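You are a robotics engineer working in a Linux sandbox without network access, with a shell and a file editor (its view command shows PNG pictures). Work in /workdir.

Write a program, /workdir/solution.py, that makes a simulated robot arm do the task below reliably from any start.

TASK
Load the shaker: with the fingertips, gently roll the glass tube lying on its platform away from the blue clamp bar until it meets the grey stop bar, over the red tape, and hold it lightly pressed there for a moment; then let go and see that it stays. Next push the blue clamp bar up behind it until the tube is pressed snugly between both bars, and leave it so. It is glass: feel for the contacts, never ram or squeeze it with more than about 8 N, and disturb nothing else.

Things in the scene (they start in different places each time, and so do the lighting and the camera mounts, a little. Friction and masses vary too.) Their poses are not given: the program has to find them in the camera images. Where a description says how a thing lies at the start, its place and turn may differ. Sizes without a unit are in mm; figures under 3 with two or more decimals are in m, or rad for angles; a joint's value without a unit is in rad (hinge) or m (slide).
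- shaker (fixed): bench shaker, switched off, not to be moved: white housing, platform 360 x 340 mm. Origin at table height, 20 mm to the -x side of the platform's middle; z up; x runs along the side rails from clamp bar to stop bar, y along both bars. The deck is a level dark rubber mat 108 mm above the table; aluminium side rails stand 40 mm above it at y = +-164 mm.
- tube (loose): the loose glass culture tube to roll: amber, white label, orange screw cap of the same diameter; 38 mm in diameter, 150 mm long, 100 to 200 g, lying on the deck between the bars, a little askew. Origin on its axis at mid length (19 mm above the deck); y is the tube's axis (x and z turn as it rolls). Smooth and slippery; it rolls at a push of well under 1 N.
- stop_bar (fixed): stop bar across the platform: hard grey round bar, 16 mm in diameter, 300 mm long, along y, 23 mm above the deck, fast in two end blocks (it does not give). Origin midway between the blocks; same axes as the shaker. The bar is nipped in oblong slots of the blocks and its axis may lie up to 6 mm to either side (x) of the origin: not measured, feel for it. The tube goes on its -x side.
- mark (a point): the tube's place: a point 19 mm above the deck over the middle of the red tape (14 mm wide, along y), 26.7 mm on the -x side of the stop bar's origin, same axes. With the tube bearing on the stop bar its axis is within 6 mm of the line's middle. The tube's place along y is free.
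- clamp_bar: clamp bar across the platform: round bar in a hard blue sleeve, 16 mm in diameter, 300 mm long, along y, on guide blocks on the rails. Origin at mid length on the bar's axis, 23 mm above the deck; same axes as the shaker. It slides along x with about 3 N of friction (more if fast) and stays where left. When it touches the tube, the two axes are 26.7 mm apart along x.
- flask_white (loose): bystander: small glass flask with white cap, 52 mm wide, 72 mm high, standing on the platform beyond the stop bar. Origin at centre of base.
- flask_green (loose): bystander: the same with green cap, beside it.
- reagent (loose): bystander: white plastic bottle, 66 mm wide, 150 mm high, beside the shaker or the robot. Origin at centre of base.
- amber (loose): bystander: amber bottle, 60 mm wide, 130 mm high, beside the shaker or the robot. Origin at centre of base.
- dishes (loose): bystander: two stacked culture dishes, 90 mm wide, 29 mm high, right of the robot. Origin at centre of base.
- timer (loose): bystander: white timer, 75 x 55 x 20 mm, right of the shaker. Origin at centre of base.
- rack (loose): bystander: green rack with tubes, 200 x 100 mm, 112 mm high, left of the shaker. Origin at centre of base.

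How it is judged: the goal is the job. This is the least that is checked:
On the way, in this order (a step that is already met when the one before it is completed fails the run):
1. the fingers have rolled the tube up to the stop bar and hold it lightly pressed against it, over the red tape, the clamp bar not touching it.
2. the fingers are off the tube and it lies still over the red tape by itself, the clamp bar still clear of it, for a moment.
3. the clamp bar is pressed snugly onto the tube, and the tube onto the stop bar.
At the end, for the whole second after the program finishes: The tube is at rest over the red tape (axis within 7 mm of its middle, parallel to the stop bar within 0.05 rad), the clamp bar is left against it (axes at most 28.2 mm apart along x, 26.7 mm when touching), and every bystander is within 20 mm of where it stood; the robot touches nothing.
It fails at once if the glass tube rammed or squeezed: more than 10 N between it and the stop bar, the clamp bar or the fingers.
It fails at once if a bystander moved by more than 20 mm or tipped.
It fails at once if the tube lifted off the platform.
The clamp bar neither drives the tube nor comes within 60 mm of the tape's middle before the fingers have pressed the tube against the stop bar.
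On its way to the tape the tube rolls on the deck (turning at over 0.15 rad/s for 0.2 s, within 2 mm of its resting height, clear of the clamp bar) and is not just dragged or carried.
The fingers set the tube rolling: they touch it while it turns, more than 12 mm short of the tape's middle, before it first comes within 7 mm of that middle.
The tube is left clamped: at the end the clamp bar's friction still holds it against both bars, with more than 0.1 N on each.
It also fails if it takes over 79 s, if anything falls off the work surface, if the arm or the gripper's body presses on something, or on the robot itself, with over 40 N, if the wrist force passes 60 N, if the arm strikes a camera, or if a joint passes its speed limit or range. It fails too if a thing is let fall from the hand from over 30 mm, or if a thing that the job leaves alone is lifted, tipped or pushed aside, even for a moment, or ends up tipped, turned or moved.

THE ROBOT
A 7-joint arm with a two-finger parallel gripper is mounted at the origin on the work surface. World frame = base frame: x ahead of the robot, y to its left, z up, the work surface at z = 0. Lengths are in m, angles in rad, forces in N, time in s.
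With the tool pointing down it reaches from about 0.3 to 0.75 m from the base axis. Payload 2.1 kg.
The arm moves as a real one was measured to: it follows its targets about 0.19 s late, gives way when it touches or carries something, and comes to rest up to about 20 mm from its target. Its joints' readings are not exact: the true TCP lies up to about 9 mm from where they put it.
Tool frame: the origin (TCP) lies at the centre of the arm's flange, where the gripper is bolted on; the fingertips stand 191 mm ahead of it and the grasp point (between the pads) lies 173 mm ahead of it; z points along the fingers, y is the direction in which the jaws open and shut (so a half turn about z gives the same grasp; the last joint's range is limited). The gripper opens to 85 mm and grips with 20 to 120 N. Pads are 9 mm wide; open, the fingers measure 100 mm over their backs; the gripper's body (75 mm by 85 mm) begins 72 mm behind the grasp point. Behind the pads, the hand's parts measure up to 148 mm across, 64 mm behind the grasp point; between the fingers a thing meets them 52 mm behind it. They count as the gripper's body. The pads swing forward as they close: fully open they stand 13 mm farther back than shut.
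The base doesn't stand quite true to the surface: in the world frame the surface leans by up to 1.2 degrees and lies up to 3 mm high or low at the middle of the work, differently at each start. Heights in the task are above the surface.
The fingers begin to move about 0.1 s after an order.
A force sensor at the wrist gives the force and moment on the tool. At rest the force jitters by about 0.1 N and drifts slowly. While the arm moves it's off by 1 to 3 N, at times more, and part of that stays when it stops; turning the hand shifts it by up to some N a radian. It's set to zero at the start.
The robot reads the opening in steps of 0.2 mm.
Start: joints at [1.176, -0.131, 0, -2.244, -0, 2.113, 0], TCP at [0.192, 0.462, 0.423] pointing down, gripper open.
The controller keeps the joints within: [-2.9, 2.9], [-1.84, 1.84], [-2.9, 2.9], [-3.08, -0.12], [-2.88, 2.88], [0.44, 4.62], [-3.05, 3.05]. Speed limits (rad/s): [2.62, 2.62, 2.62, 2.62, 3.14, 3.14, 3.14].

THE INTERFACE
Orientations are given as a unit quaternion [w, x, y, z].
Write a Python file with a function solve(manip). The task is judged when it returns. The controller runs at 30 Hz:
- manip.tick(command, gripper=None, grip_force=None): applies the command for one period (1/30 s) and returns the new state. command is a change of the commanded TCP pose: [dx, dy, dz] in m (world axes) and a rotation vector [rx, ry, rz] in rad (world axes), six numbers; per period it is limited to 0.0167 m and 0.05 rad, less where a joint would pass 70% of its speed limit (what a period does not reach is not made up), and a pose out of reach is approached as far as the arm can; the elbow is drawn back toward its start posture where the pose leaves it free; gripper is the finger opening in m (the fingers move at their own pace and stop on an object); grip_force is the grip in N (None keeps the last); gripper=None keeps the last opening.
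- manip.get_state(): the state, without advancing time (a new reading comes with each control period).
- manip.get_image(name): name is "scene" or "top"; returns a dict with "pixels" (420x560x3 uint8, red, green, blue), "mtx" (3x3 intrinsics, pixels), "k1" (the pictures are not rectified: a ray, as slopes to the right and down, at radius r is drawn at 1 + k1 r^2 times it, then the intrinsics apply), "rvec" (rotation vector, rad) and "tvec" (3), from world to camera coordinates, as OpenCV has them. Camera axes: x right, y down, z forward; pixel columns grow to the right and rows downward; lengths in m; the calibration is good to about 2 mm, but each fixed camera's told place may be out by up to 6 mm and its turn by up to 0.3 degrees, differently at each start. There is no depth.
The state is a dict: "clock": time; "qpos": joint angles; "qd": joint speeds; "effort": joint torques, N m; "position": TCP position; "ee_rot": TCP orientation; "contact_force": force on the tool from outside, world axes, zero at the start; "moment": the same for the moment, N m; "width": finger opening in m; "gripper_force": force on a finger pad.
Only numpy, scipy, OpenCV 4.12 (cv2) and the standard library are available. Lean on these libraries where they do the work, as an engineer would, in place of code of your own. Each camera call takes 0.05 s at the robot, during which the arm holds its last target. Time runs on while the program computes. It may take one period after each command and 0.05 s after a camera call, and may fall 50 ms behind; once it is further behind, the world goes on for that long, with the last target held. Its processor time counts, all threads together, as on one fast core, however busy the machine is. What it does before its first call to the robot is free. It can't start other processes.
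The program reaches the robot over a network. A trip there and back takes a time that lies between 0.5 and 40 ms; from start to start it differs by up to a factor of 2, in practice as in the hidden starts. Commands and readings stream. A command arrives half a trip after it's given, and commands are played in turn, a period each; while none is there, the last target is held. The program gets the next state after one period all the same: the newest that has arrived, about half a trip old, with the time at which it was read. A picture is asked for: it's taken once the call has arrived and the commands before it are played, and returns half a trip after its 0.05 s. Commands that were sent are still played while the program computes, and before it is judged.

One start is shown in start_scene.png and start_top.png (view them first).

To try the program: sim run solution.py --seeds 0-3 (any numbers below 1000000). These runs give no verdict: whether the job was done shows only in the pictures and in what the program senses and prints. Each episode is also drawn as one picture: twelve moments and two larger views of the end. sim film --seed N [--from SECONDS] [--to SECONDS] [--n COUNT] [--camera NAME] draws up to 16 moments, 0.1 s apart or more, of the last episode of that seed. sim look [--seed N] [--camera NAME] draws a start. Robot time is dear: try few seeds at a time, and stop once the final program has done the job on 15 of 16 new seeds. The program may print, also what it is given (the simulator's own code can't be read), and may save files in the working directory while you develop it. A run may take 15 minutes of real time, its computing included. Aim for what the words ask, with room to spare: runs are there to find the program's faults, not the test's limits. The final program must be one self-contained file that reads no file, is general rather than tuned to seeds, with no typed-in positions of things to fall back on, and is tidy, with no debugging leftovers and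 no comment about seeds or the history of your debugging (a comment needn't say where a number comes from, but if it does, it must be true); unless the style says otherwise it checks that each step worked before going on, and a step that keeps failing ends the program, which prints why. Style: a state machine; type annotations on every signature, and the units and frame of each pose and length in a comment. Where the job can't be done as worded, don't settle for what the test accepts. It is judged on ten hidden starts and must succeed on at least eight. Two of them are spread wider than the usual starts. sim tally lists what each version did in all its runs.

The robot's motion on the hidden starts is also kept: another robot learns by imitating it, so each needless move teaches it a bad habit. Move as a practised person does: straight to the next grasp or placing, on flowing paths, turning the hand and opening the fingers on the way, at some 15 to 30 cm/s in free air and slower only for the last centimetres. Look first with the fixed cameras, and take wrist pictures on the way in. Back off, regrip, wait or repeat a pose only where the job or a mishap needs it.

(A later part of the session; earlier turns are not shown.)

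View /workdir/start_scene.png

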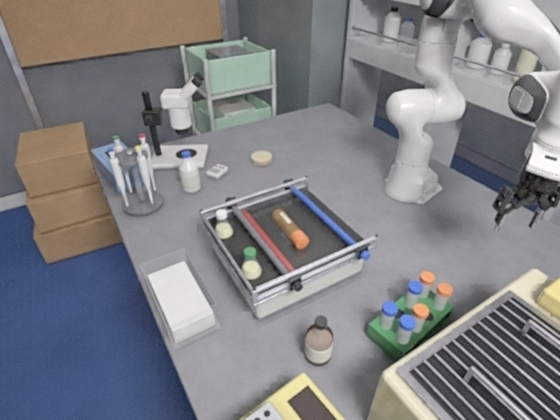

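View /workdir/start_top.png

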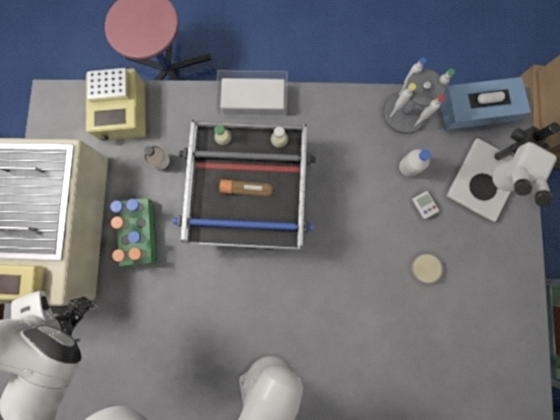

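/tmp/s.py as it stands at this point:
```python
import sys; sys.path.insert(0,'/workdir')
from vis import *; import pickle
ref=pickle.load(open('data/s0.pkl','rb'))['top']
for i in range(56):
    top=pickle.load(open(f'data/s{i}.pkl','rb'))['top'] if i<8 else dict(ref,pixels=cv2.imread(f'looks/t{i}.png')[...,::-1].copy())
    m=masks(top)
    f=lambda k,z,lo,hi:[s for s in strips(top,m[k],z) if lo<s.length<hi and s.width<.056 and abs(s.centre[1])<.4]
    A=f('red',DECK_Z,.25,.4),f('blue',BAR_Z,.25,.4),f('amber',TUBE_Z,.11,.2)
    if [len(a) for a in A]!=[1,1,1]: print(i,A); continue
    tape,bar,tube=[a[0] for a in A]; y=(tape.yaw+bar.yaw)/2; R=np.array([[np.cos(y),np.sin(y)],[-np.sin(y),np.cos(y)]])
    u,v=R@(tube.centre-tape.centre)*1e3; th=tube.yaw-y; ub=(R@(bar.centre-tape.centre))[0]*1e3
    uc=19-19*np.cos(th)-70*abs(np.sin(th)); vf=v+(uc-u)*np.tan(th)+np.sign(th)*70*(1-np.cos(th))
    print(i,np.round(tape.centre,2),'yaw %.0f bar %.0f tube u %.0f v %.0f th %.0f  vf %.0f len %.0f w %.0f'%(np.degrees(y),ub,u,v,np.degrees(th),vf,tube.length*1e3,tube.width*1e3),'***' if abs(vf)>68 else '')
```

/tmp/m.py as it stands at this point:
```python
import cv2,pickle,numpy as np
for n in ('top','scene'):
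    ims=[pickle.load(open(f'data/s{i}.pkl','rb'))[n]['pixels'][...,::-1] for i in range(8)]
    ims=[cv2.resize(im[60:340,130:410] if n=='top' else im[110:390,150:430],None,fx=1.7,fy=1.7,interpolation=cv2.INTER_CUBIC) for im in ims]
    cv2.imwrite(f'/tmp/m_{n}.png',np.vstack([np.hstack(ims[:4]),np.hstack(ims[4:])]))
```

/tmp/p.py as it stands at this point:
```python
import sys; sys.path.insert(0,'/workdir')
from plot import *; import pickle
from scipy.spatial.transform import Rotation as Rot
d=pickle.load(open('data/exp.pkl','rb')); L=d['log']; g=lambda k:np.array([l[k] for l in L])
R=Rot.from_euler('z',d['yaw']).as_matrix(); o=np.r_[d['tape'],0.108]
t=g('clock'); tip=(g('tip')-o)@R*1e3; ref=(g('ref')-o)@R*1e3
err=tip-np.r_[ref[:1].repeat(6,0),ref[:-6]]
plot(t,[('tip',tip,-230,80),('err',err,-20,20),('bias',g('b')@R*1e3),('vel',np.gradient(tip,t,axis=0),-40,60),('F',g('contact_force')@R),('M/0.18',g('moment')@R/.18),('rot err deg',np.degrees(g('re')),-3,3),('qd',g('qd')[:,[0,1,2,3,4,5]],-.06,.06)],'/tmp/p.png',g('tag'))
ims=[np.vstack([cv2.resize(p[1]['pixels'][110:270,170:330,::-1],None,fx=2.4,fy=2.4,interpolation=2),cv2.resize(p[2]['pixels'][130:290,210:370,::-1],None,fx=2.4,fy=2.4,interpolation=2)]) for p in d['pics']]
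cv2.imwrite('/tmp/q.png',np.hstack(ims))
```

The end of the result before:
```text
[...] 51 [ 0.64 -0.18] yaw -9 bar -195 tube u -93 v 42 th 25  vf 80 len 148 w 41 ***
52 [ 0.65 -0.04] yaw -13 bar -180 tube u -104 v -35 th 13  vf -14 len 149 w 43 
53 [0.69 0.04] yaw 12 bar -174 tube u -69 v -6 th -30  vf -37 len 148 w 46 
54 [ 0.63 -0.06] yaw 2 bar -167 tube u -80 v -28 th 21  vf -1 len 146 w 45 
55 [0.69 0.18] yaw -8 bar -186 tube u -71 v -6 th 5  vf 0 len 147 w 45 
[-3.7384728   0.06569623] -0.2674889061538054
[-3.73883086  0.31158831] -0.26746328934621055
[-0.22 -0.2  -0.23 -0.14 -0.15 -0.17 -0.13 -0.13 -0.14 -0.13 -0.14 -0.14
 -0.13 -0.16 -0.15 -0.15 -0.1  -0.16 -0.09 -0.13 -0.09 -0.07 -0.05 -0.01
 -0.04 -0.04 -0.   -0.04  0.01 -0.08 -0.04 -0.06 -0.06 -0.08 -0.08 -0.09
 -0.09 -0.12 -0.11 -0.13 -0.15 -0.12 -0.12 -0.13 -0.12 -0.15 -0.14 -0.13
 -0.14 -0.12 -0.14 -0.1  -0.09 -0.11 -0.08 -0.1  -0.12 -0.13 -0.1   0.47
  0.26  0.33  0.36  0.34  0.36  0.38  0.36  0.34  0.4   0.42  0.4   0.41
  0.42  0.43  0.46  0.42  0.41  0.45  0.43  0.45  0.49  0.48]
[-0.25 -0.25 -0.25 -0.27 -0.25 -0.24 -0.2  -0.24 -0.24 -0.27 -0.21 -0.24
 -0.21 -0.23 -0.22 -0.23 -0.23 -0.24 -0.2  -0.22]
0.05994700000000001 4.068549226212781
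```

```bash
cd /workdir; python3 - <<'E'
import cv2,numpy as np
S=[9,38,27,14,16,29,39,40,41,50,47,42]
ims=[cv2.resize(cv2.imread(f'looks/t{i}.png')[80:290,160:400],None,fx=2,fy=2,interpolation=2) for i in S]
for im,s in zip(ims,S): cv2.putText(im,str(s),(5,25),0,1,(0,255,255),2)
cv2.imwrite('/tmp/m.png',np.vstack([np.hstack(ims[i:i+4]) for i in (0,4,8)]))
E
```

View /tmp/m.png

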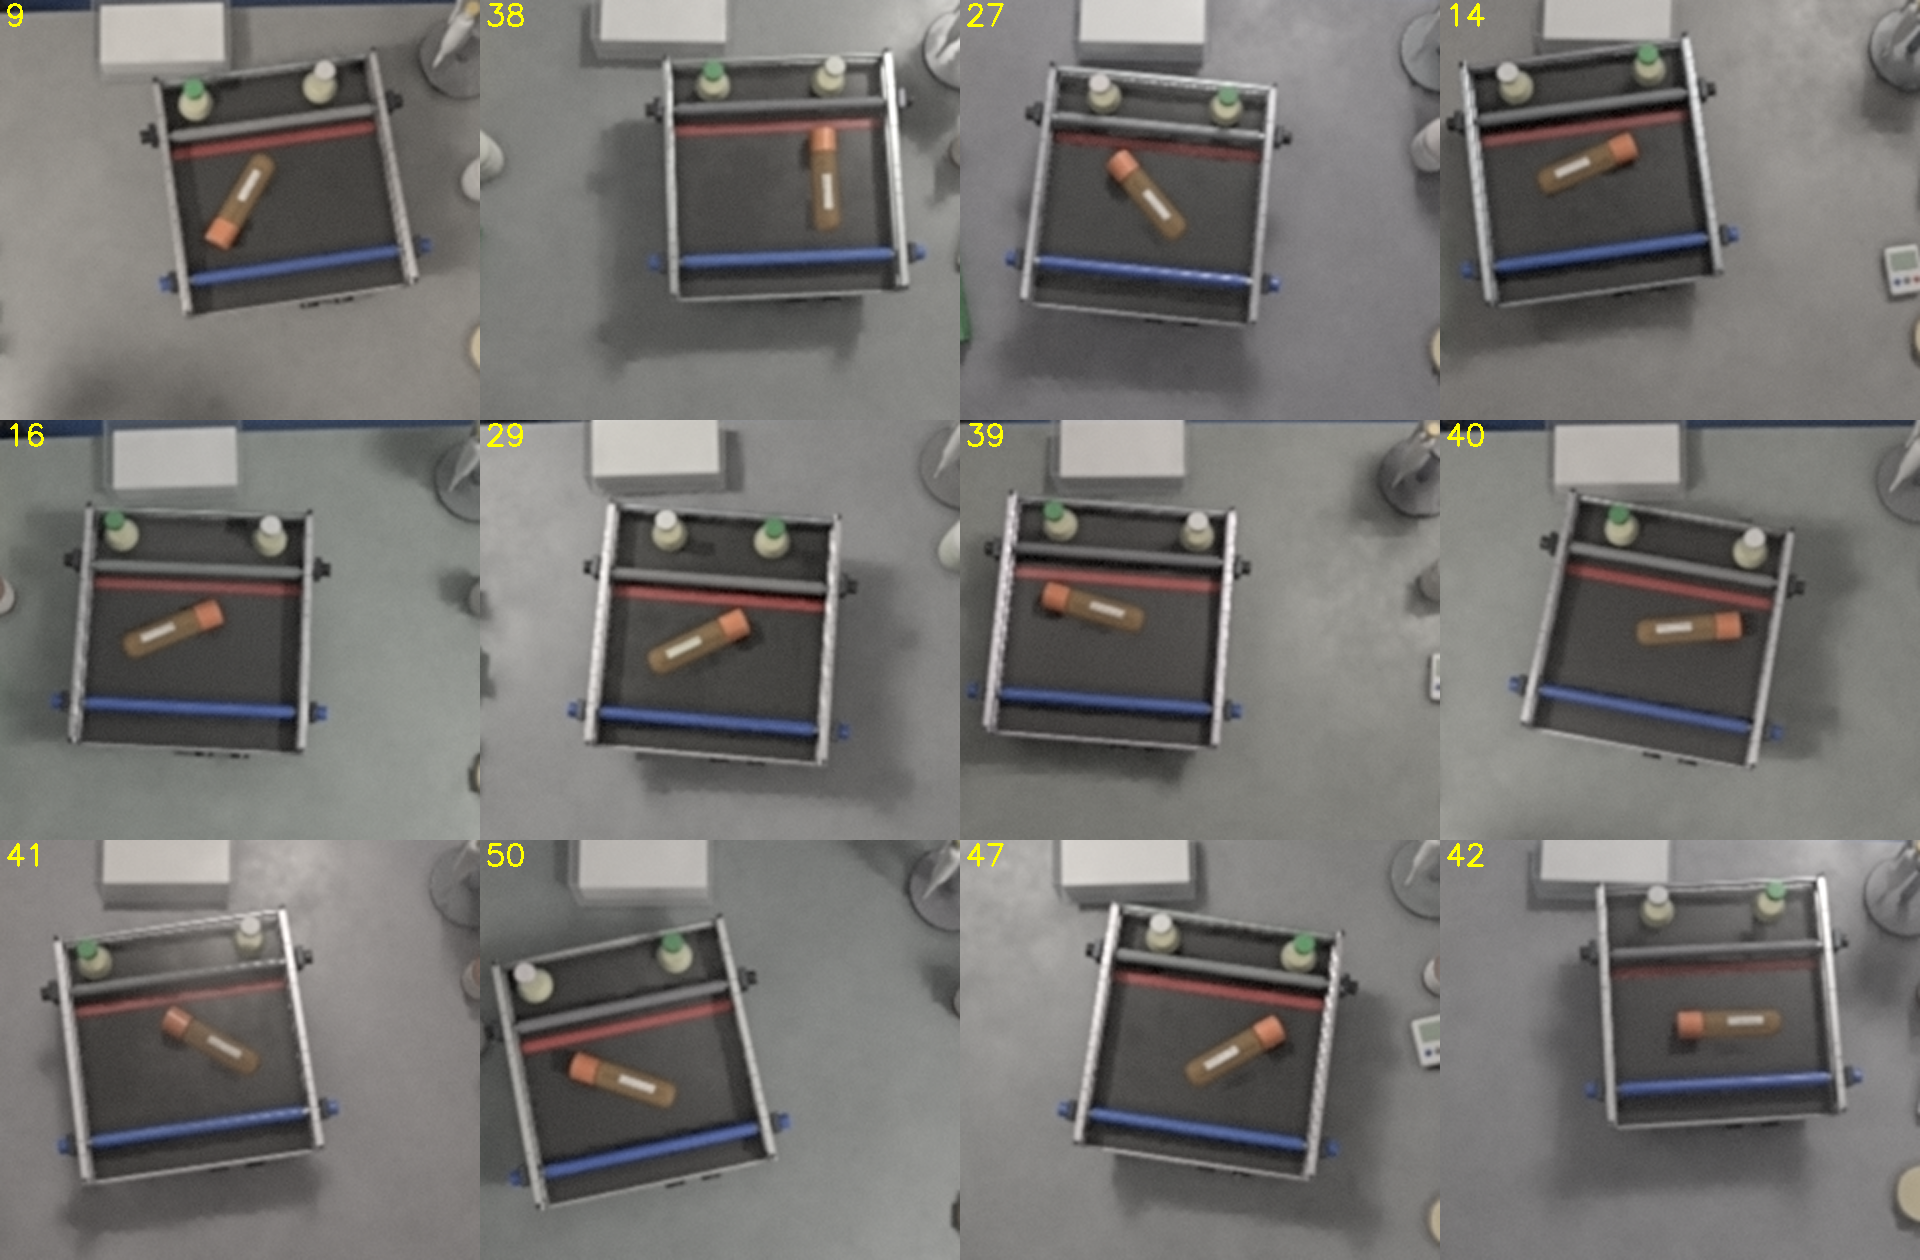

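```bash
cd /workdir; cat > solution.py <<'E'
"""Load the shaker: roll the glass tube to the stop bar, then clamp it there.

Lengths are in m, angles in rad, forces in N and times in s. There are two frames:
  world: the robot's base frame.
  deck:  origin on the deck at the middle of the red tape, x from the clamp bar
         to the stop bar, y along the bars, z up.
A hand pose is [x, y, z, yaw] in the deck frame: the point midway between the
fingertips, with the hand pointing down and, at yaw 0, the jaws opening along y.
"""
from __future__ import annotations

from collections import deque
from dataclasses import dataclass
from enum import Enum, auto
from typing import Any, Callable, Iterator

import cv2
import numpy as np
from scipy.interpolate import BSpline
from scipy.spatial.transform import Rotation

Array = np.ndarray
Picture = dict[str, Any]

# Sizes of the things, m.
DECK_HEIGHT = 0.108          # above the table
TUBE_RADIUS = 0.019
TUBE_LENGTH = 0.150
BAR_RADIUS = 0.008
BAR_LENGTH = 0.300
BAR_HEIGHT = 0.023           # of the bars' axes above the deck
TOUCHING = 0.0267            # along deck x between the axes of the tube and a bar it touches

# Sizes of the robot, m.
TIP_REACH = 0.191            # flange to the shut fingertips, along tool z
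TIP_SETBACK = 0.013          # how much less that is when fully open
FULL_OPENING = 0.085
FINGER_HALF_WIDTH = 0.0045   # along tool x
FINGER_THICKNESS = 0.0075    # along tool y
MOMENT_ARM = 0.27            # wrist moment per unit of sideways force on the pads (measured)
WRIST_HEIGHT = 0.45          # top of the wrist above the fingertips
WRIST_RADIUS = 0.06

# Following of the reference pose.
DT = 1 / 30                  # s, control period
LAG_TICKS = 2                # the arm's lag is modelled as this delay ...
LAG_TIME = 0.11              # s, ... followed by a first-order lag
P_GAIN = 0.8
I_GAIN = 3.0                 # 1/s
TURN_LENGTH = 0.22           # m of path that one rad of yaw counts for

# Speeds, m/s.
FREE_SPEED = 0.27
TWIST_SPEED = 0.15
SLIDE_SPEED = 0.08
LOWER_SPEED = 0.06
ROLL_SPEED = 0.045
TOUCH_SPEED = 0.022
CREEP_SPEED = 0.014
ACCELERATION = 0.5           # m/s^2
FORCE_GAIN = 0.006           # m/s of creep per N still wanted

# Heights of the fingertips above the deck, and clearances, m.
TRAVEL_HEIGHT = 0.12
HOVER_HEIGHT = 0.055         # clear of the tube, the bars and the rails
WORK_HEIGHT = 0.009
HEIGHT_DOUBT = 0.014         # how far the deck may be from where it is expected
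PLACE_DOUBT = 0.020          # the same for the tube and the bars, along deck x
PUSH_OPENING = 0.050         # between the fingers while they push

# Forces, N.
TOUCH_FORCE = 1.2            # above this the fingers bear on something
HOLD_FORCE = 3.2             # tube on the stop bar
SQUEEZE_FORCE = 4.0          # clamp bar on the tube, on top of the bar's friction
MAX_FORCE = 8.0

MAX_FAILURES = 3


class StepFailed(Exception):
    """A step did not have the effect it should."""


def heading(yaw: float) -> Array:
    """The level unit vector [x, y] at angle yaw from x."""
    return np.array([np.cos(yaw), np.sin(yaw)])


# --------------------------------------------------------------------------- seeing

@dataclass
class Frame:
    """An upright frame."""
    origin: Array            # [x, y, z], m, world
    turn: Rotation           # from this frame's axes to the world's


@dataclass
class Oblong:
    """A long thing lying level, in the frame of the outline it was fitted to."""
    centre: Array            # [x, y], m
    yaw: float               # rad, from y to its axis, within +-pi/2
    length: float            # m
    width: float             # m


def fit_oblong(outline: Array) -> Oblong:
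    """The rectangle with the same area moments as the hull of outline ([x, y] rows, m)."""
    m = cv2.moments(cv2.convexHull((1000 * outline).astype(np.float32)))
    spread, axes = np.linalg.eigh(np.array([[m["mu20"], m["mu11"]], [m["mu11"], m["mu02"]]]) / m["m00"])
    width, length = np.sqrt(12 * spread) / 1000
    yaw = (np.arctan2(axes[1, 0], axes[0, 0]) + np.pi / 2) % np.pi - np.pi / 2
    return Oblong(np.array([m["m10"], m["m01"]]) / m["m00"] / 1000, float(yaw), float(length), float(width))


def outlines(mask: Array) -> list[Array]:
    """The outer contours ([column, row] rows) of the blobs in mask, largest first, without specks."""
    found, _ = cv2.findContours(mask.astype(np.uint8), cv2.RETR_EXTERNAL, cv2.CHAIN_APPROX_SIMPLE)
    found = sorted((c for c in found if cv2.contourArea(c) > 40), key=cv2.contourArea, reverse=True)
    return [c[:, 0].astype(float) for c in found]


class View:
    """One calibrated picture."""

    CELL = 0.002             # m, grid of the plan views

    def __init__(self, picture: Picture) -> None:
        self.matrix = np.asarray(picture["mtx"], float)
        self.distortion = np.array([picture["k1"], 0.0, 0.0, 0.0])
        self.rvec = np.asarray(picture["rvec"], float)
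        self.tvec = np.asarray(picture["tvec"], float)
        self.to_world = Rotation.from_rotvec(self.rvec).inv()
        self.eye = -self.to_world.apply(self.tvec)                   # m, world
        smooth = cv2.GaussianBlur(picture["pixels"].astype(np.float32), (0, 0), 0.7)
        self.tint = smooth / (smooth.sum(axis=2, keepdims=True) + 30)    # shares of red, green, blue

    def on_level(self, pixels: Array, height: float) -> Array:
        """Where the pixels' rays meet the level at height (m, world): [x, y] rows, m, world."""
        slopes = cv2.undistortPoints(pixels[:, None], self.matrix, self.distortion)[:, 0]
        rays = self.to_world.apply(np.c_[slopes, np.ones(len(slopes))])
        return self.eye[:2] + rays[:, :2] * (height - self.eye[2]) / rays[:, 2:]

    def plan_view(self, frame: Frame, low: Array, high: Array, height: float) -> Array:
        """The tint on the level at height between the corners low and high (m, in frame).

        Columns run along x and rows along y; the tint of the background is taken off.
        """
        x, y = np.meshgrid(np.arange(low[0], high[0], self.CELL), np.arange(low[1], high[1], self.CELL))
        points = frame.origin + frame.turn.apply(np.c_[x.ravel(), y.ravel(), np.full(x.size, height)])
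        pixels, _ = cv2.projectPoints(points, self.rvec, self.tvec, self.matrix, self.distortion)
        tint = cv2.remap(self.tint, pixels.reshape(*x.shape, 2).astype(np.float32), None, cv2.INTER_LINEAR)
        return tint - np.median(tint[::4, ::4], axis=(0, 1))


def find_deck(view: View) -> tuple[Frame, float]:
    """The deck frame and the clamp bar's x in it (m), from a blue bar with red tape beyond it."""
    blueness = view.tint[..., 2] - np.maximum(view.tint[..., 0], view.tint[..., 1])
    for level in (0.04, 0.06, 0.025, 0.09):
        for outline in outlines(blueness > level):
            bar = fit_oblong(view.on_level(outline, DECK_HEIGHT + BAR_HEIGHT))
            if abs(bar.length - BAR_LENGTH) > 0.025 or bar.width > 0.045:
                continue
            frame = Frame(np.r_[bar.centre, DECK_HEIGHT], Rotation.from_euler("z", bar.yaw))
            low, high = np.array([0.06, -0.13]), np.array([0.32, 0.13])     # m, from the bar's middle
            red, green, blue = cv2.split(view.plan_view(frame, low, high, 0.0))
            redness = np.median(red - green - np.abs(green - blue), axis=0)
            if redness.max() < 0.025:
                continue
            weights = np.maximum(redness - redness.max() / 2, 0)
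            gap = float(low[0] + view.CELL * np.average(np.arange(len(weights)), weights=weights))
            return Frame(frame.origin + frame.turn.apply([gap, 0, 0]), frame.turn), -gap
    raise StepFailed("the blue clamp bar and the red tape are not in sight")


def find_tube(view: View, deck: Frame, clamp_x: float) -> Oblong:
    """The tube in the deck frame, between the stop bar and the clamp bar at clamp_x (m, deck)."""
    low, high = np.array([clamp_x, -0.16]), np.array([0.035, 0.16])         # m, deck
    red, green, blue = cv2.split(view.plan_view(deck, low, high, TUBE_RADIUS))
    amber = np.minimum(red - green, green - blue)
    glass = float(np.sort(amber, axis=None)[-int(0.5 * TUBE_LENGTH * 2 * TUBE_RADIUS / view.CELL ** 2)])
    blobs = outlines(amber > max(0.6 * glass, 0.012))
    for count in range(1, len(blobs) + 1):                                  # glare can cut it in pieces
        tube = fit_oblong(low + view.CELL * np.vstack(blobs[:count]))
        if abs(tube.length - TUBE_LENGTH) < 0.025 and abs(tube.width - 2 * TUBE_RADIUS) < 0.014:
            return tube
    raise StepFailed("the tube is not in sight between the bars")


# --------------------------------------------------------------------------- moving

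class Arm:
    """Leads the fingertips along a reference pose and feels what they touch."""

    def __init__(self, manip: Any, deck: Frame) -> None:
        self.manip = manip
        self.deck = deck
        self.opening = FULL_OPENING                       # m, ordered
        self.reach = TIP_REACH - TIP_SETBACK              # m, flange to fingertips as modelled
        self.readings: deque[Array] = deque(maxlen=6)     # [force x, y, z] rows, N, deck
        self.zero = np.zeros(3)                           # N, deck
        self.read(manip.get_state())
        self.anchor()

    def read(self, state: dict[str, Any]) -> None:
        """Take in a state. Sideways forces come from the moment, which is quiet while the arm moves."""
        to_deck = self.deck.turn.inv()
        self.turn = to_deck * Rotation.from_quat(np.roll(state["ee_rot"], -1))
        self.tip = to_deck.apply(state["position"] - self.deck.origin) + self.turn.apply([0, 0, self.reach])
        moment = to_deck.apply(state["moment"])
        self.readings.append(np.array([-moment[1] / MOMENT_ARM, moment[0] / MOMENT_ARM, state["contact_force"][2]]))

    @property
    def force(self) -> Array:
        """The force on the fingers since the last tare, N, deck."""
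        return self.readings[-1] - self.zero

    @property
    def push(self) -> float:
        """How hard the fingers push along deck x, N."""
        return float(-self.force[0])

    def tare(self) -> None:
        """Take the latest readings as no contact."""
        self.zero = np.median(self.readings, axis=0)

    def anchor(self) -> None:
        """Restart the reference from the pose the hand has now."""
        across = self.turn.apply([1, 0, 0])
        self.pose = np.r_[self.tip, np.arctan2(across[1], across[0])]     # the reference
        self.expected = self.pose.copy()                  # where a lagging, frictionless arm would be
        self.underway = deque([self.pose] * LAG_TICKS)
        self.error = self.lag_error()
        self.speed = 0.0                                  # m/s, of the reference

    def lag_error(self) -> Array:
        """From the hand's pose to the expected one: [x, y, z] in m and a rotation vector, deck."""
        wanted = Rotation.from_euler("xz", [np.pi, self.expected[3]])
        return np.r_[self.expected[:3] - self.tip, (wanted * self.turn.inv()).as_rotvec()]

    def step(self, pose: Array, yielding: bool = False) -> None:
        """Move the reference to pose in one period, steering out the joints' friction.

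        The steering would fight a contact, so along x it rests while yielding, and
        in the other directions while the fingers bear on something.
        """
        self.underway.append(pose)
        self.expected += (self.underway.popleft() - self.expected) * DT / (LAG_TIME + DT)
        error = self.lag_error()
        command = P_GAIN * (error - self.error) + I_GAIN * DT * error
        self.error = error
        if yielding:
            command[0] = 0.0
        if self.push > TOUCH_FORCE:
            command[1:] = 0.0
        command[[0, 1, 2, 5]] += pose - self.pose
        self.pose = pose

        # The command is for the flange: allow for the fingers' length and for its change.
        wanted_reach = TIP_REACH - TIP_SETBACK * (self.opening / FULL_OPENING) ** 2
        growth = float(np.clip(wanted_reach - self.reach, -0.0005, 0.0005))
        self.reach += growth
        fingers = self.turn.apply([0, 0, 1])
        command[:3] -= np.cross(command[3:], self.reach * fingers) + growth * fingers
        self.read(self.manip.tick(self.deck.turn.apply(command.reshape(2, 3)).ravel(), gripper=self.opening))

    def glide(self, corners: list[Array], speed: float, end_speed: float = 0.0) -> Iterator[None]:
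        """Follow the spline whose control poses are the reference and corners; yields each period."""
        controls = np.vstack([self.pose, *corners])
        degree = min(3, len(corners))
        knots = np.r_[np.zeros(degree), np.linspace(0, 1, len(controls) - degree + 1), np.ones(degree)]
        path = BSpline(knots, controls, degree)(np.linspace(0, 1, 200))
        along = np.r_[0, np.cumsum(np.linalg.norm(np.diff(path, axis=0) * [1, 1, 1, TURN_LENGTH], axis=1))]
        done = 0.0
        while done < along[-1]:
            braking = np.sqrt(end_speed ** 2 + 1.4 * ACCELERATION * (along[-1] - done))
            self.speed = min(self.speed + ACCELERATION * DT, max(speed, self.speed - ACCELERATION * DT), braking)
            done += self.speed * DT
            self.step(np.array([np.interp(done, along, column) for column in path.T]))
            yield
        self.speed = end_speed

    def move(self, corners: list[Array], speed: float, end_speed: float = 0.0, limit: float = 4.0) -> None:
        """Glide, and give up if the sideways force on the fingers passes limit (N)."""
        for _ in self.glide(corners, speed, end_speed):
            if np.linalg.norm(self.force[:2]) > limit:
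                raise StepFailed("the fingers met something in their way")

    def creep(self, speed: float) -> None:
        """Advance along deck x for one period at speed (m/s), yielding to contact."""
        self.step(self.pose + [speed * DT, 0, 0, 0], yielding=True)

    def press(self, force: Callable[[], float], hold: float, farthest: float) -> float:
        """Creep along x until the fingers have pushed with force() for hold (s).

        Returns the fingertips' x; gives up beyond x = farthest (both m, deck).
        """
        held = 0.0
        for _ in range(round(9.0 / DT)):
            wanting = force() - self.push
            held = held + DT if abs(wanting) < 0.9 else 0.0
            if held >= hold:
                return float(self.tip[0])
            if self.tip[0] > farthest:
                raise StepFailed("no resistance where the stop bar should give it")
            self.creep(float(np.clip(FORCE_GAIN * wanting, -2 * CREEP_SPEED, CREEP_SPEED)))
        raise StepFailed("the pressing force did not settle")

    def ease_off(self) -> None:
        """Take the load off the fingers smoothly, so that nothing springs back."""
        for _ in range(round(1.5 / DT)):
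            if self.push < TOUCH_FORCE:
                break
            self.creep(-2 * CREEP_SPEED)
        self.anchor()


# --------------------------------------------------------------------------- the job

class State(Enum):
    SURVEY = auto()          # find the shaker and the tube
    SQUARE = auto()          # turn a tube that would roll into a side rail
    APPROACH = auto()        # put the fingertips down behind the tube
    ROLL = auto()            # roll it to the stop bar and hold it there
    RELEASE = auto()         # let go, cross the clamp bar, see that the tube stayed
    CLAMP = auto()           # push the clamp bar onto the tube
    LEAVE = auto()
    WITHDRAW = auto()        # get out of the top camera's view, to survey again
    DONE = auto()


def arrival_y(tube: Oblong) -> float:
    """Where the tube's middle will lie at the stop bar (m, deck y).

    It rolls square to its own axis until its leading end meets the bar, then swings about that end.
    """
    sine, cosine = np.sin(tube.yaw), np.cos(tube.yaw)
    half = TUBE_LENGTH / 2 - 0.005                        # m, middle to where the end bears on the bar
    run = TUBE_RADIUS * (1 - cosine) - half * abs(sine) - tube.centre[0]
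    return float(tube.centre[1] + max(run, 0.0) * sine / cosine + np.sign(sine) * half * (1 - cosine))


def needs_squaring(tube: Oblong) -> bool:
    """Whether the tube lies too askew to reach the stop bar clear of the side rails."""
    room = (BAR_LENGTH - TUBE_LENGTH) / 2 - 0.005         # m, for its middle either side of y = 0
    return abs(tube.yaw) > 0.8 or (abs(tube.yaw) > 0.12 and abs(arrival_y(tube)) > room)


def at_height(pose: Array, z: float) -> Array:
    """The hand pose moved to height z (m, deck)."""
    return np.array([pose[0], pose[1], z, pose[3]])


class Job:
    """The state machine. Each state's method does its step, checks it and returns the next state."""

    def __init__(self, manip: Any) -> None:
        self.manip = manip
        self.arm: Arm | None = None
        self.deck: Frame
        self.tube: Oblong                                 # deck
        self.clamp_x = 0.0                                # m, deck: the clamp bar's axis
        self.eye = np.zeros(3)                            # m, deck: the top camera
        self.floor: float | None = None                   # m, deck z at which the fingertips felt the deck
        self.pressed_x = 0.0                              # m, deck: fingertips holding the tube on the stop bar
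        self.squarings = 0

    def run(self) -> None:
        """Step through the states until the job is done or has failed too often."""
        steps: dict[State, Callable[[], State]] = {
            State.SURVEY: self.survey, State.SQUARE: self.square, State.APPROACH: self.approach,
            State.ROLL: self.roll, State.RELEASE: self.release, State.CLAMP: self.clamp,
            State.LEAVE: self.leave, State.WITHDRAW: self.withdraw,
        }
        state, failures = State.SURVEY, 0
        while state is not State.DONE:
            try:
                state = steps[state]()
            except StepFailed as why:
                failures += 1
                print(f"{state.name} failed: {why}")
                if failures >= MAX_FAILURES:
                    if self.arm is not None:
                        self.leave()
                    print(f"Giving up after {failures} failures.")
                    return
                state = State.SURVEY if self.arm is None else State.WITHDRAW
        print("The tube is clamped over the tape.")

    # ---- states

    def survey(self) -> State:
        """Find the shaker once, and the tube every time."""
        view = View(self.manip.get_image("top"))
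        if self.arm is None:
            self.deck, self.clamp_x = find_deck(view)
            self.eye = self.deck.turn.inv().apply(view.eye - self.deck.origin)
        self.tube = find_tube(view, self.deck, self.clamp_x)
        if self.arm is None:
            self.arm = Arm(self.manip, self.deck)
        return State.SQUARE if needs_squaring(self.tube) else State.APPROACH

    def square(self) -> State:
        """Straddle the tube with open fingers and twist it parallel to the bars, without gripping."""
        self.squarings += 1
        if self.squarings > 2:
            raise StepFailed("the tube will not be turned parallel to the bars")
        half = FULL_OPENING / 2
        # Angles from the tube's axis to the jaws' axis: both fingers touching it, and well clear of it.
        touching = np.arcsin(TUBE_RADIUS / np.hypot(half, FINGER_HALF_WIDTH)) + np.arctan2(FINGER_HALF_WIDTH, half)
        clear = touching + 0.55
        side = np.sign(self.tube.yaw)
        self.arm.opening = FULL_OPENING
        self.put_down(np.r_[self.tube.centre, 0.0, self.tube.yaw + side * clear])
        start = at_height(self.arm.pose, self.floor + WORK_HEIGHT)
        turned = np.r_[start[:3], side * touching]
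        self.arm.move([start, start, turned], TWIST_SPEED)
        self.arm.move([turned + [0, 0, 0, side * 0.3]], TWIST_SPEED)
        return State.WITHDRAW

    def approach(self) -> State:
        """Put the fingertips down side by side behind the tube, in front of the clamp bar."""
        tube = self.tube
        touching = TUBE_RADIUS + FINGER_HALF_WIDTH        # m, tube's axis to the hand's
        rear_finger = (PUSH_OPENING / 2 + FINGER_THICKNESS) * abs(np.sin(tube.yaw))
        room = ((tube.centre[0] - rear_finger - self.clamp_x - BAR_RADIUS) / np.cos(tube.yaw)
                - touching - FINGER_HALF_WIDTH)
        # In a narrow gap keep nearer to the tube: it rolls aside if grazed, the clamp bar does not.
        gap = float(np.clip(0.42 * room, 0.0, PLACE_DOUBT))
        self.arm.opening = PUSH_OPENING
        self.put_down(np.r_[tube.centre - (touching + gap) * heading(tube.yaw), 0.0, tube.yaw])
        return State.ROLL

    def roll(self) -> State:
        """Roll the tube on, turning the hand parallel to the stop bar, and hold it pressed there."""
        arm = self.arm
        contact_x = -TUBE_RADIUS - FINGER_HALF_WIDTH      # m, deck: fingertips with the tube over the tape
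        start = at_height(arm.pose, self.floor + WORK_HEIGHT)
        near = np.array([max(contact_x - PLACE_DOUBT, start[0]), arrival_y(self.tube), start[2], 0.0])
        for _ in arm.glide([start, start + 0.1 * (near - start), near], ROLL_SPEED, CREEP_SPEED):
            if np.linalg.norm(arm.force[:2]) > HOLD_FORCE + 1 and arm.tip[2] > self.floor + 0.003:
                raise StepFailed("the tube jammed on its way")
        self.pressed_x = arm.press(lambda: HOLD_FORCE, 1.2, contact_x + PLACE_DOUBT + 0.005)
        if self.pressed_x < contact_x - PLACE_DOUBT - 0.003:
            raise StepFailed("the tube stopped short of the stop bar")
        return State.RELEASE

    def release(self) -> State:
        """Let go, hop behind the middle of the clamp bar and look whether the tube has stayed."""
        arm = self.arm
        arm.ease_off()
        x = min(self.clamp_x - BAR_RADIUS - FINGER_HALF_WIDTH - PLACE_DOUBT,
                self.out_of_sight(-TUBE_RADIUS - 0.008, WORK_HEIGHT))
        behind = np.array([x, 0.0, self.floor + WORK_HEIGHT, 0.0])
        arm.move([arm.pose + [-0.02, 0, 0.015, 0],
                  np.array([self.clamp_x + 0.06, arm.pose[1] / 3, self.floor + 0.075, 0.0]),
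                  at_height(behind, self.floor + 0.08), at_height(behind, self.floor + 0.05), behind], FREE_SPEED)
        self.tube = find_tube(View(self.manip.get_image("top")), self.deck, self.clamp_x)
        if abs(self.tube.centre[0]) > 0.009 or abs(self.tube.yaw) > 0.06:
            raise StepFailed("the tube did not stay over the tape")
        return State.CLAMP

    def clamp(self) -> State:
        """Slide the clamp bar up to the tube and press it on."""
        arm = self.arm
        snug_x = self.pressed_x + TUBE_RADIUS - TOUCHING - BAR_RADIUS      # m, deck: fingertips when clamped
        near = np.array([snug_x - 0.012, 0.0, self.floor + WORK_HEIGHT, 0.0])
        for _ in arm.glide([near], SLIDE_SPEED, CREEP_SPEED):
            if arm.push > MAX_FORCE + 1:
                raise StepFailed("the clamp bar jammed")
        friction = arm.push

        def wanted_force() -> float:
            """The least push felt while creeping is the bar's friction; the squeeze comes on top."""
            nonlocal friction
            friction = min(friction, float(arm.zero[0] - np.median(arm.readings, axis=0)[0]))
            return min(friction + SQUEEZE_FORCE, MAX_FORCE)

        reached = arm.press(wanted_force, 0.8, snug_x + 0.006)
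        if reached < snug_x - 0.005:
            raise StepFailed("the clamp bar stopped short of the tube")
        return State.LEAVE

    def leave(self) -> State:
        """Take the fingers off, back and up."""
        arm = self.arm
        arm.ease_off()
        back = arm.pose - [0.02, 0, 0, 0]
        top = max(arm.pose[2], HOVER_HEIGHT + 0.01)
        for _ in arm.glide([back + [0.005, 0, 0.004, 0], at_height(back, top)], FREE_SPEED):
            pass
        return State.DONE

    def withdraw(self) -> State:
        """Rise from the deck and draw back until the top camera sees between the bars."""
        arm = self.arm
        arm.ease_off()
        away = np.array([self.out_of_sight(self.clamp_x + 0.02, TRAVEL_HEIGHT), arm.pose[1], TRAVEL_HEIGHT - 0.03, 0.0])
        risen = [at_height(arm.pose, max(arm.pose[2], z)) for z in (HOVER_HEIGHT, away[2])]
        for _ in arm.glide([*risen, away], FREE_SPEED):
            pass
        for _ in range(round(0.2 / DT)):                  # the arm is still catching up
            arm.step(away)
        return State.SURVEY

    # ---- shared moves

    def out_of_sight(self, x: float, z: float) -> float:
        """The farthest forward the fingertips may be, at height z, for the top camera to see the deck at x (m, deck)."""
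        return float(x + (self.eye[0] - x) * (z + WRIST_HEIGHT) / self.eye[2] - WRIST_RADIUS)

    def put_down(self, pose: Array) -> None:
        """Fly over pose and lower the fingertips there. The first time, feel for the deck's height."""
        arm = self.arm
        arm.move([at_height(pose, TRAVEL_HEIGHT), at_height(pose, TRAVEL_HEIGHT - 0.03), at_height(pose, HOVER_HEIGHT)],
                 FREE_SPEED, LOWER_SPEED)
        arm.tare()
        if self.floor is not None:
            self.lower(self.floor + WORK_HEIGHT, LOWER_SPEED, 0.0)
            return
        touched = self.lower(HEIGHT_DOUBT, LOWER_SPEED, TOUCH_SPEED) or self.lower(-2 * HEIGHT_DOUBT, TOUCH_SPEED, 0.0)
        if not touched:
            raise StepFailed("the deck is not where it should be")
        self.floor = float(arm.tip[2])

    def lower(self, z: float, speed: float, end_speed: float) -> bool:
        """Lower the fingertips to z (m, deck); returns whether the deck stopped them."""
        arm = self.arm
        last_z = arm.tip[2]
        for _ in arm.glide([at_height(arm.pose, z)], speed, end_speed):
            stalled = last_z - arm.tip[2] < 0.6 * arm.speed * DT
            last_z = arm.tip[2]
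            if arm.force[2] > (2.5 if stalled else 7.0):
                arm.anchor()
                if arm.tip[2] > HEIGHT_DOUBT + 0.003:
                    raise StepFailed("the fingertips came down on something")
                return True
        return False


def solve(manip: Any) -> None:
    """Load the shaker."""
    Job(manip).run()
E
cat > /tmp/s2.py <<'E'
import sys,time; sys.path.insert(0,'/workdir')
from solution import *; import pickle
ref=pickle.load(open('data/s0.pkl','rb'))['top']
for i in range(56):
    top=pickle.load(open(f'data/s{i}.pkl','rb'))['top'] if i<8 else dict(ref,pixels=cv2.imread(f'looks/t{i}.png')[...,::-1].copy())
    t0=time.process_time()
    try:
        v=View(top); d,c=find_deck(v); t=find_tube(v,d,c)
    except StepFailed as e: print(i,e); continue
    print(i,np.round(d.origin[:2],2),'bar %.0f u %.0f v %.0f th %.1f vf %.0f len %.0f w %.0f  %dms'%(c*1e3,*t.centre*1e3,np.degrees(t.yaw),arrival_y(t)*1e3,t.length*1e3,t.width*1e3,(time.process_time()-t0)*1e3),'SQ'*needs_squaring(t))
p=pickle.load(open('data/exp.pkl','rb'))['pics'][4][1]
d,c=find_deck(View(pickle.load(open('data/s3.pkl','rb'))['top'])); print(find_tube(View(p),d,c))
E
python3 /tmp/s2.py
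```

```text
0 [ 0.62 -0.15] bar -190 u -104 v 6 th 19.0 vf 38 len 151 w 45  38ms 
1 [0.62 0.16] bar -192 u -101 v 3 th 10.6 vf 21 len 153 w 47  28ms 
2 [ 0.62 -0.13] bar -190 u -110 v -53 th 6.3 vf -41 len 151 w 46  25ms 
3 [0.64 0.04] bar -189 u -94 v 9 th -39.1 vf -51 len 151 w 43  24ms 
4 [0.62 0.1 ] bar -191 u -83 v 19 th -17.3 vf -4 len 152 w 48  28ms 
5 [0.62 0.17] bar -166 u -79 v -24 th -24.0 vf -53 len 152 w 45  32ms 
6 [ 0.64 -0.03] bar -212 u -120 v 14 th 16.9 vf 47 len 150 w 47  28ms 
7 [0.64 0.17] bar -186 u -103 v -38 th -19.4 vf -71 len 151 w 44  26ms SQ
8 [0.64 0.06] bar -201 u -98 v 36 th -3.1 vf 30 len 149 w 46  25ms 
9 [ 0.68 -0.09] bar -193 u -90 v 60 th 51.6 vf 140 len 148 w 45  25ms SQ
10 [0.63 0.01] bar -179 u -70 v -14 th -4.1 vf -19 len 148 w 46  24ms 
11 [ 0.6  -0.08] bar -171 u -74 v -21 th -12.8 vf -36 len 146 w 45  27ms 
12 [0.64 0.09] bar -176 u -118 v -38 th -2.6 vf -44 len 149 w 44  24ms 
13 [0.62 0.  ] bar -165 u -85 v 29 th -12.2 vf 12 len 149 w 43  23ms 
14 [0.71 0.1 ] bar -198 u -65 v 2 th 16.0 vf 18 len 148 w 46  29ms 
15 [0.65 0.14] bar -180 u -59 v 48 th -21.9 vf 30 len 148 w 43  25ms 
16 [0.64 0.02] bar -183 u -70 v 31 th 24.5 vf 57 len 146 w 44  25ms 
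17 [ 0.68 -0.1 ] bar -191 u -128 v 16 th 5.1 vf 27 len 148 w 43  24ms 
18 [0.7  0.04] bar -209 u -107 v 2 th 33.0 vf 60 len 149 w 48  25ms 
19 [0.61 0.08] bar -173 u -71 v -43 th -4.1 vf -48 len 150 w 42  24ms 
20 [ 0.65 -0.11] bar -186 u -82 v -22 th -16.2 vf -43 len 149 w 46  26ms 
21 [0.61 0.11] bar -190 u -116 v -6 th 5.4 vf 4 len 149 w 43  28ms 
22 [ 0.67 -0.06] bar -189 u -86 v -17 th -2.8 vf -21 len 149 w 46  27ms 
23 [0.65 0.12] bar -194 u -94 v -50 th -14.3 vf -72 len 146 w 44  33ms SQ
24 [ 0.6  -0.14] bar -183 u -96 v -55 th 15.8 vf -30 len 151 w 45  25ms 
25 [ 0.65 -0.2 ] bar -177 u -62 v 4 th 13.7 vf 18 len 144 w 41  25ms 
26 [ 0.66 -0.06] bar -203 u -82 v 25 th -6.3 vf 16 len 149 w 48  26ms 
27 [0.67 0.02] bar -191 u -78 v 9 th -44.9 vf -46 len 149 w 43  25ms 
28 [ 0.61 -0.  ] bar -168 u -60 v -25 th 2.3 vf -23 len 146 w 43  23ms 
29 [ 0.63 -0.04] bar -188 u -73 v 16 th 30.4 vf 49 len 151 w 47  30ms 
30 [ 0.61 -0.04] bar -195 u -72 v -34 th 12.2 vf -20 len 151 w 45  25ms 
31 [ 0.63 -0.06] bar -193 u -63 v 37 th 30.6 vf 64 len 145 w 46  24ms 
32 [0.66 0.11] bar -197 u -99 v -14 th 12.1 vf 6 len 151 w 44  24ms 
33 [0.65 0.07] bar -195 u -83 v -51 th 22.2 vf -23 len 152 w 46  24ms 
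34 [0.64 0.17] bar -177 u -65 v 17 th -18.4 vf -1 len 149 w 44  24ms 
35 [0.62 0.08] bar -171 u -86 v -29 th 6.6 vf -20 len 151 w 46  24ms 
36 [ 0.65 -0.01] bar -203 u -102 v 37 th -1.0 vf 35 len 149 w 42  25ms 
37 [0.65 0.11] bar -191 u -78 v 52 th -22.6 vf 25 len 154 w 45  24ms 
38 [ 0.7  -0.13] bar -202 u -85 v -61 th 89.4 vf 3354 len 147 w 42  24ms SQ
39 [0.65 0.08] bar -185 u -49 v 34 th -12.0 vf 25 len 147 w 43  23ms 
40 [ 0.64 -0.02] bar -187 u -61 v -46 th 14.8 vf -32 len 150 w 44  24ms 
41 [0.66 0.05] bar -197 u -76 v -35 th -37.9 vf -79 len 150 w 42  25ms SQ
42 [ 0.7 -0.1] bar -178 u -90 v -12 th -2.9 vf -16 len 144 w 41  24ms 
43 [ 0.6  -0.14] bar -195 u -59 v -7 th -9.7 vf -16 len 154 w 47  24ms 
44 [ 0.67 -0.06] bar -177 u -77 v 0 th -14.7 vf -18 len 149 w 45  24ms 
45 [0.63 0.08] bar -187 u -98 v 14 th -7.7 vf 1 len 150 w 47  25ms 
46 [ 0.69 -0.16] bar -198 u -86 v -13 th 20.9 vf 16 len 147 w 45  38ms 
47 [ 0.67 -0.07] bar -214 u -93 v -43 th 38.6 vf 16 len 151 w 46  38ms 
48 [ 0.68 -0.07] bar -201 u -109 v 42 th 14.6 vf 68 len 153 w 46  32ms 
49 [ 0.63 -0.08] bar -200 u -58 v -5 th 2.4 vf -3 len 147 w 46  33ms 
50 [0.61 0.09] bar -188 u -80 v 26 th -30.0 vf -11 len 155 w 44  25ms 
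51 [ 0.64 -0.18] bar -195 u -93 v 39 th 25.5 vf 77 len 151 w 43  26ms SQ
52 [ 0.65 -0.04] bar -181 u -104 v -34 th 12.9 vf -12 len 151 w 45  24ms 
53 [0.69 0.04] bar -174 u -69 v -3 th -30.4 vf -34 len 149 w 46  24ms 
54 [ 0.64 -0.06] bar -168 u -80 v -27 th 20.8 vf -1 len 149 w 46  29ms 
55 [0.69 0.17] bar -188 u -74 v -3 th 5.0 vf 4 len 149 w 46  32ms 
Oblong(centre=array([-0.0025898 , -0.03977644]), yaw=-0.02030915511561382, length=0.15669691946665565, width=0.041819466164375936)
```

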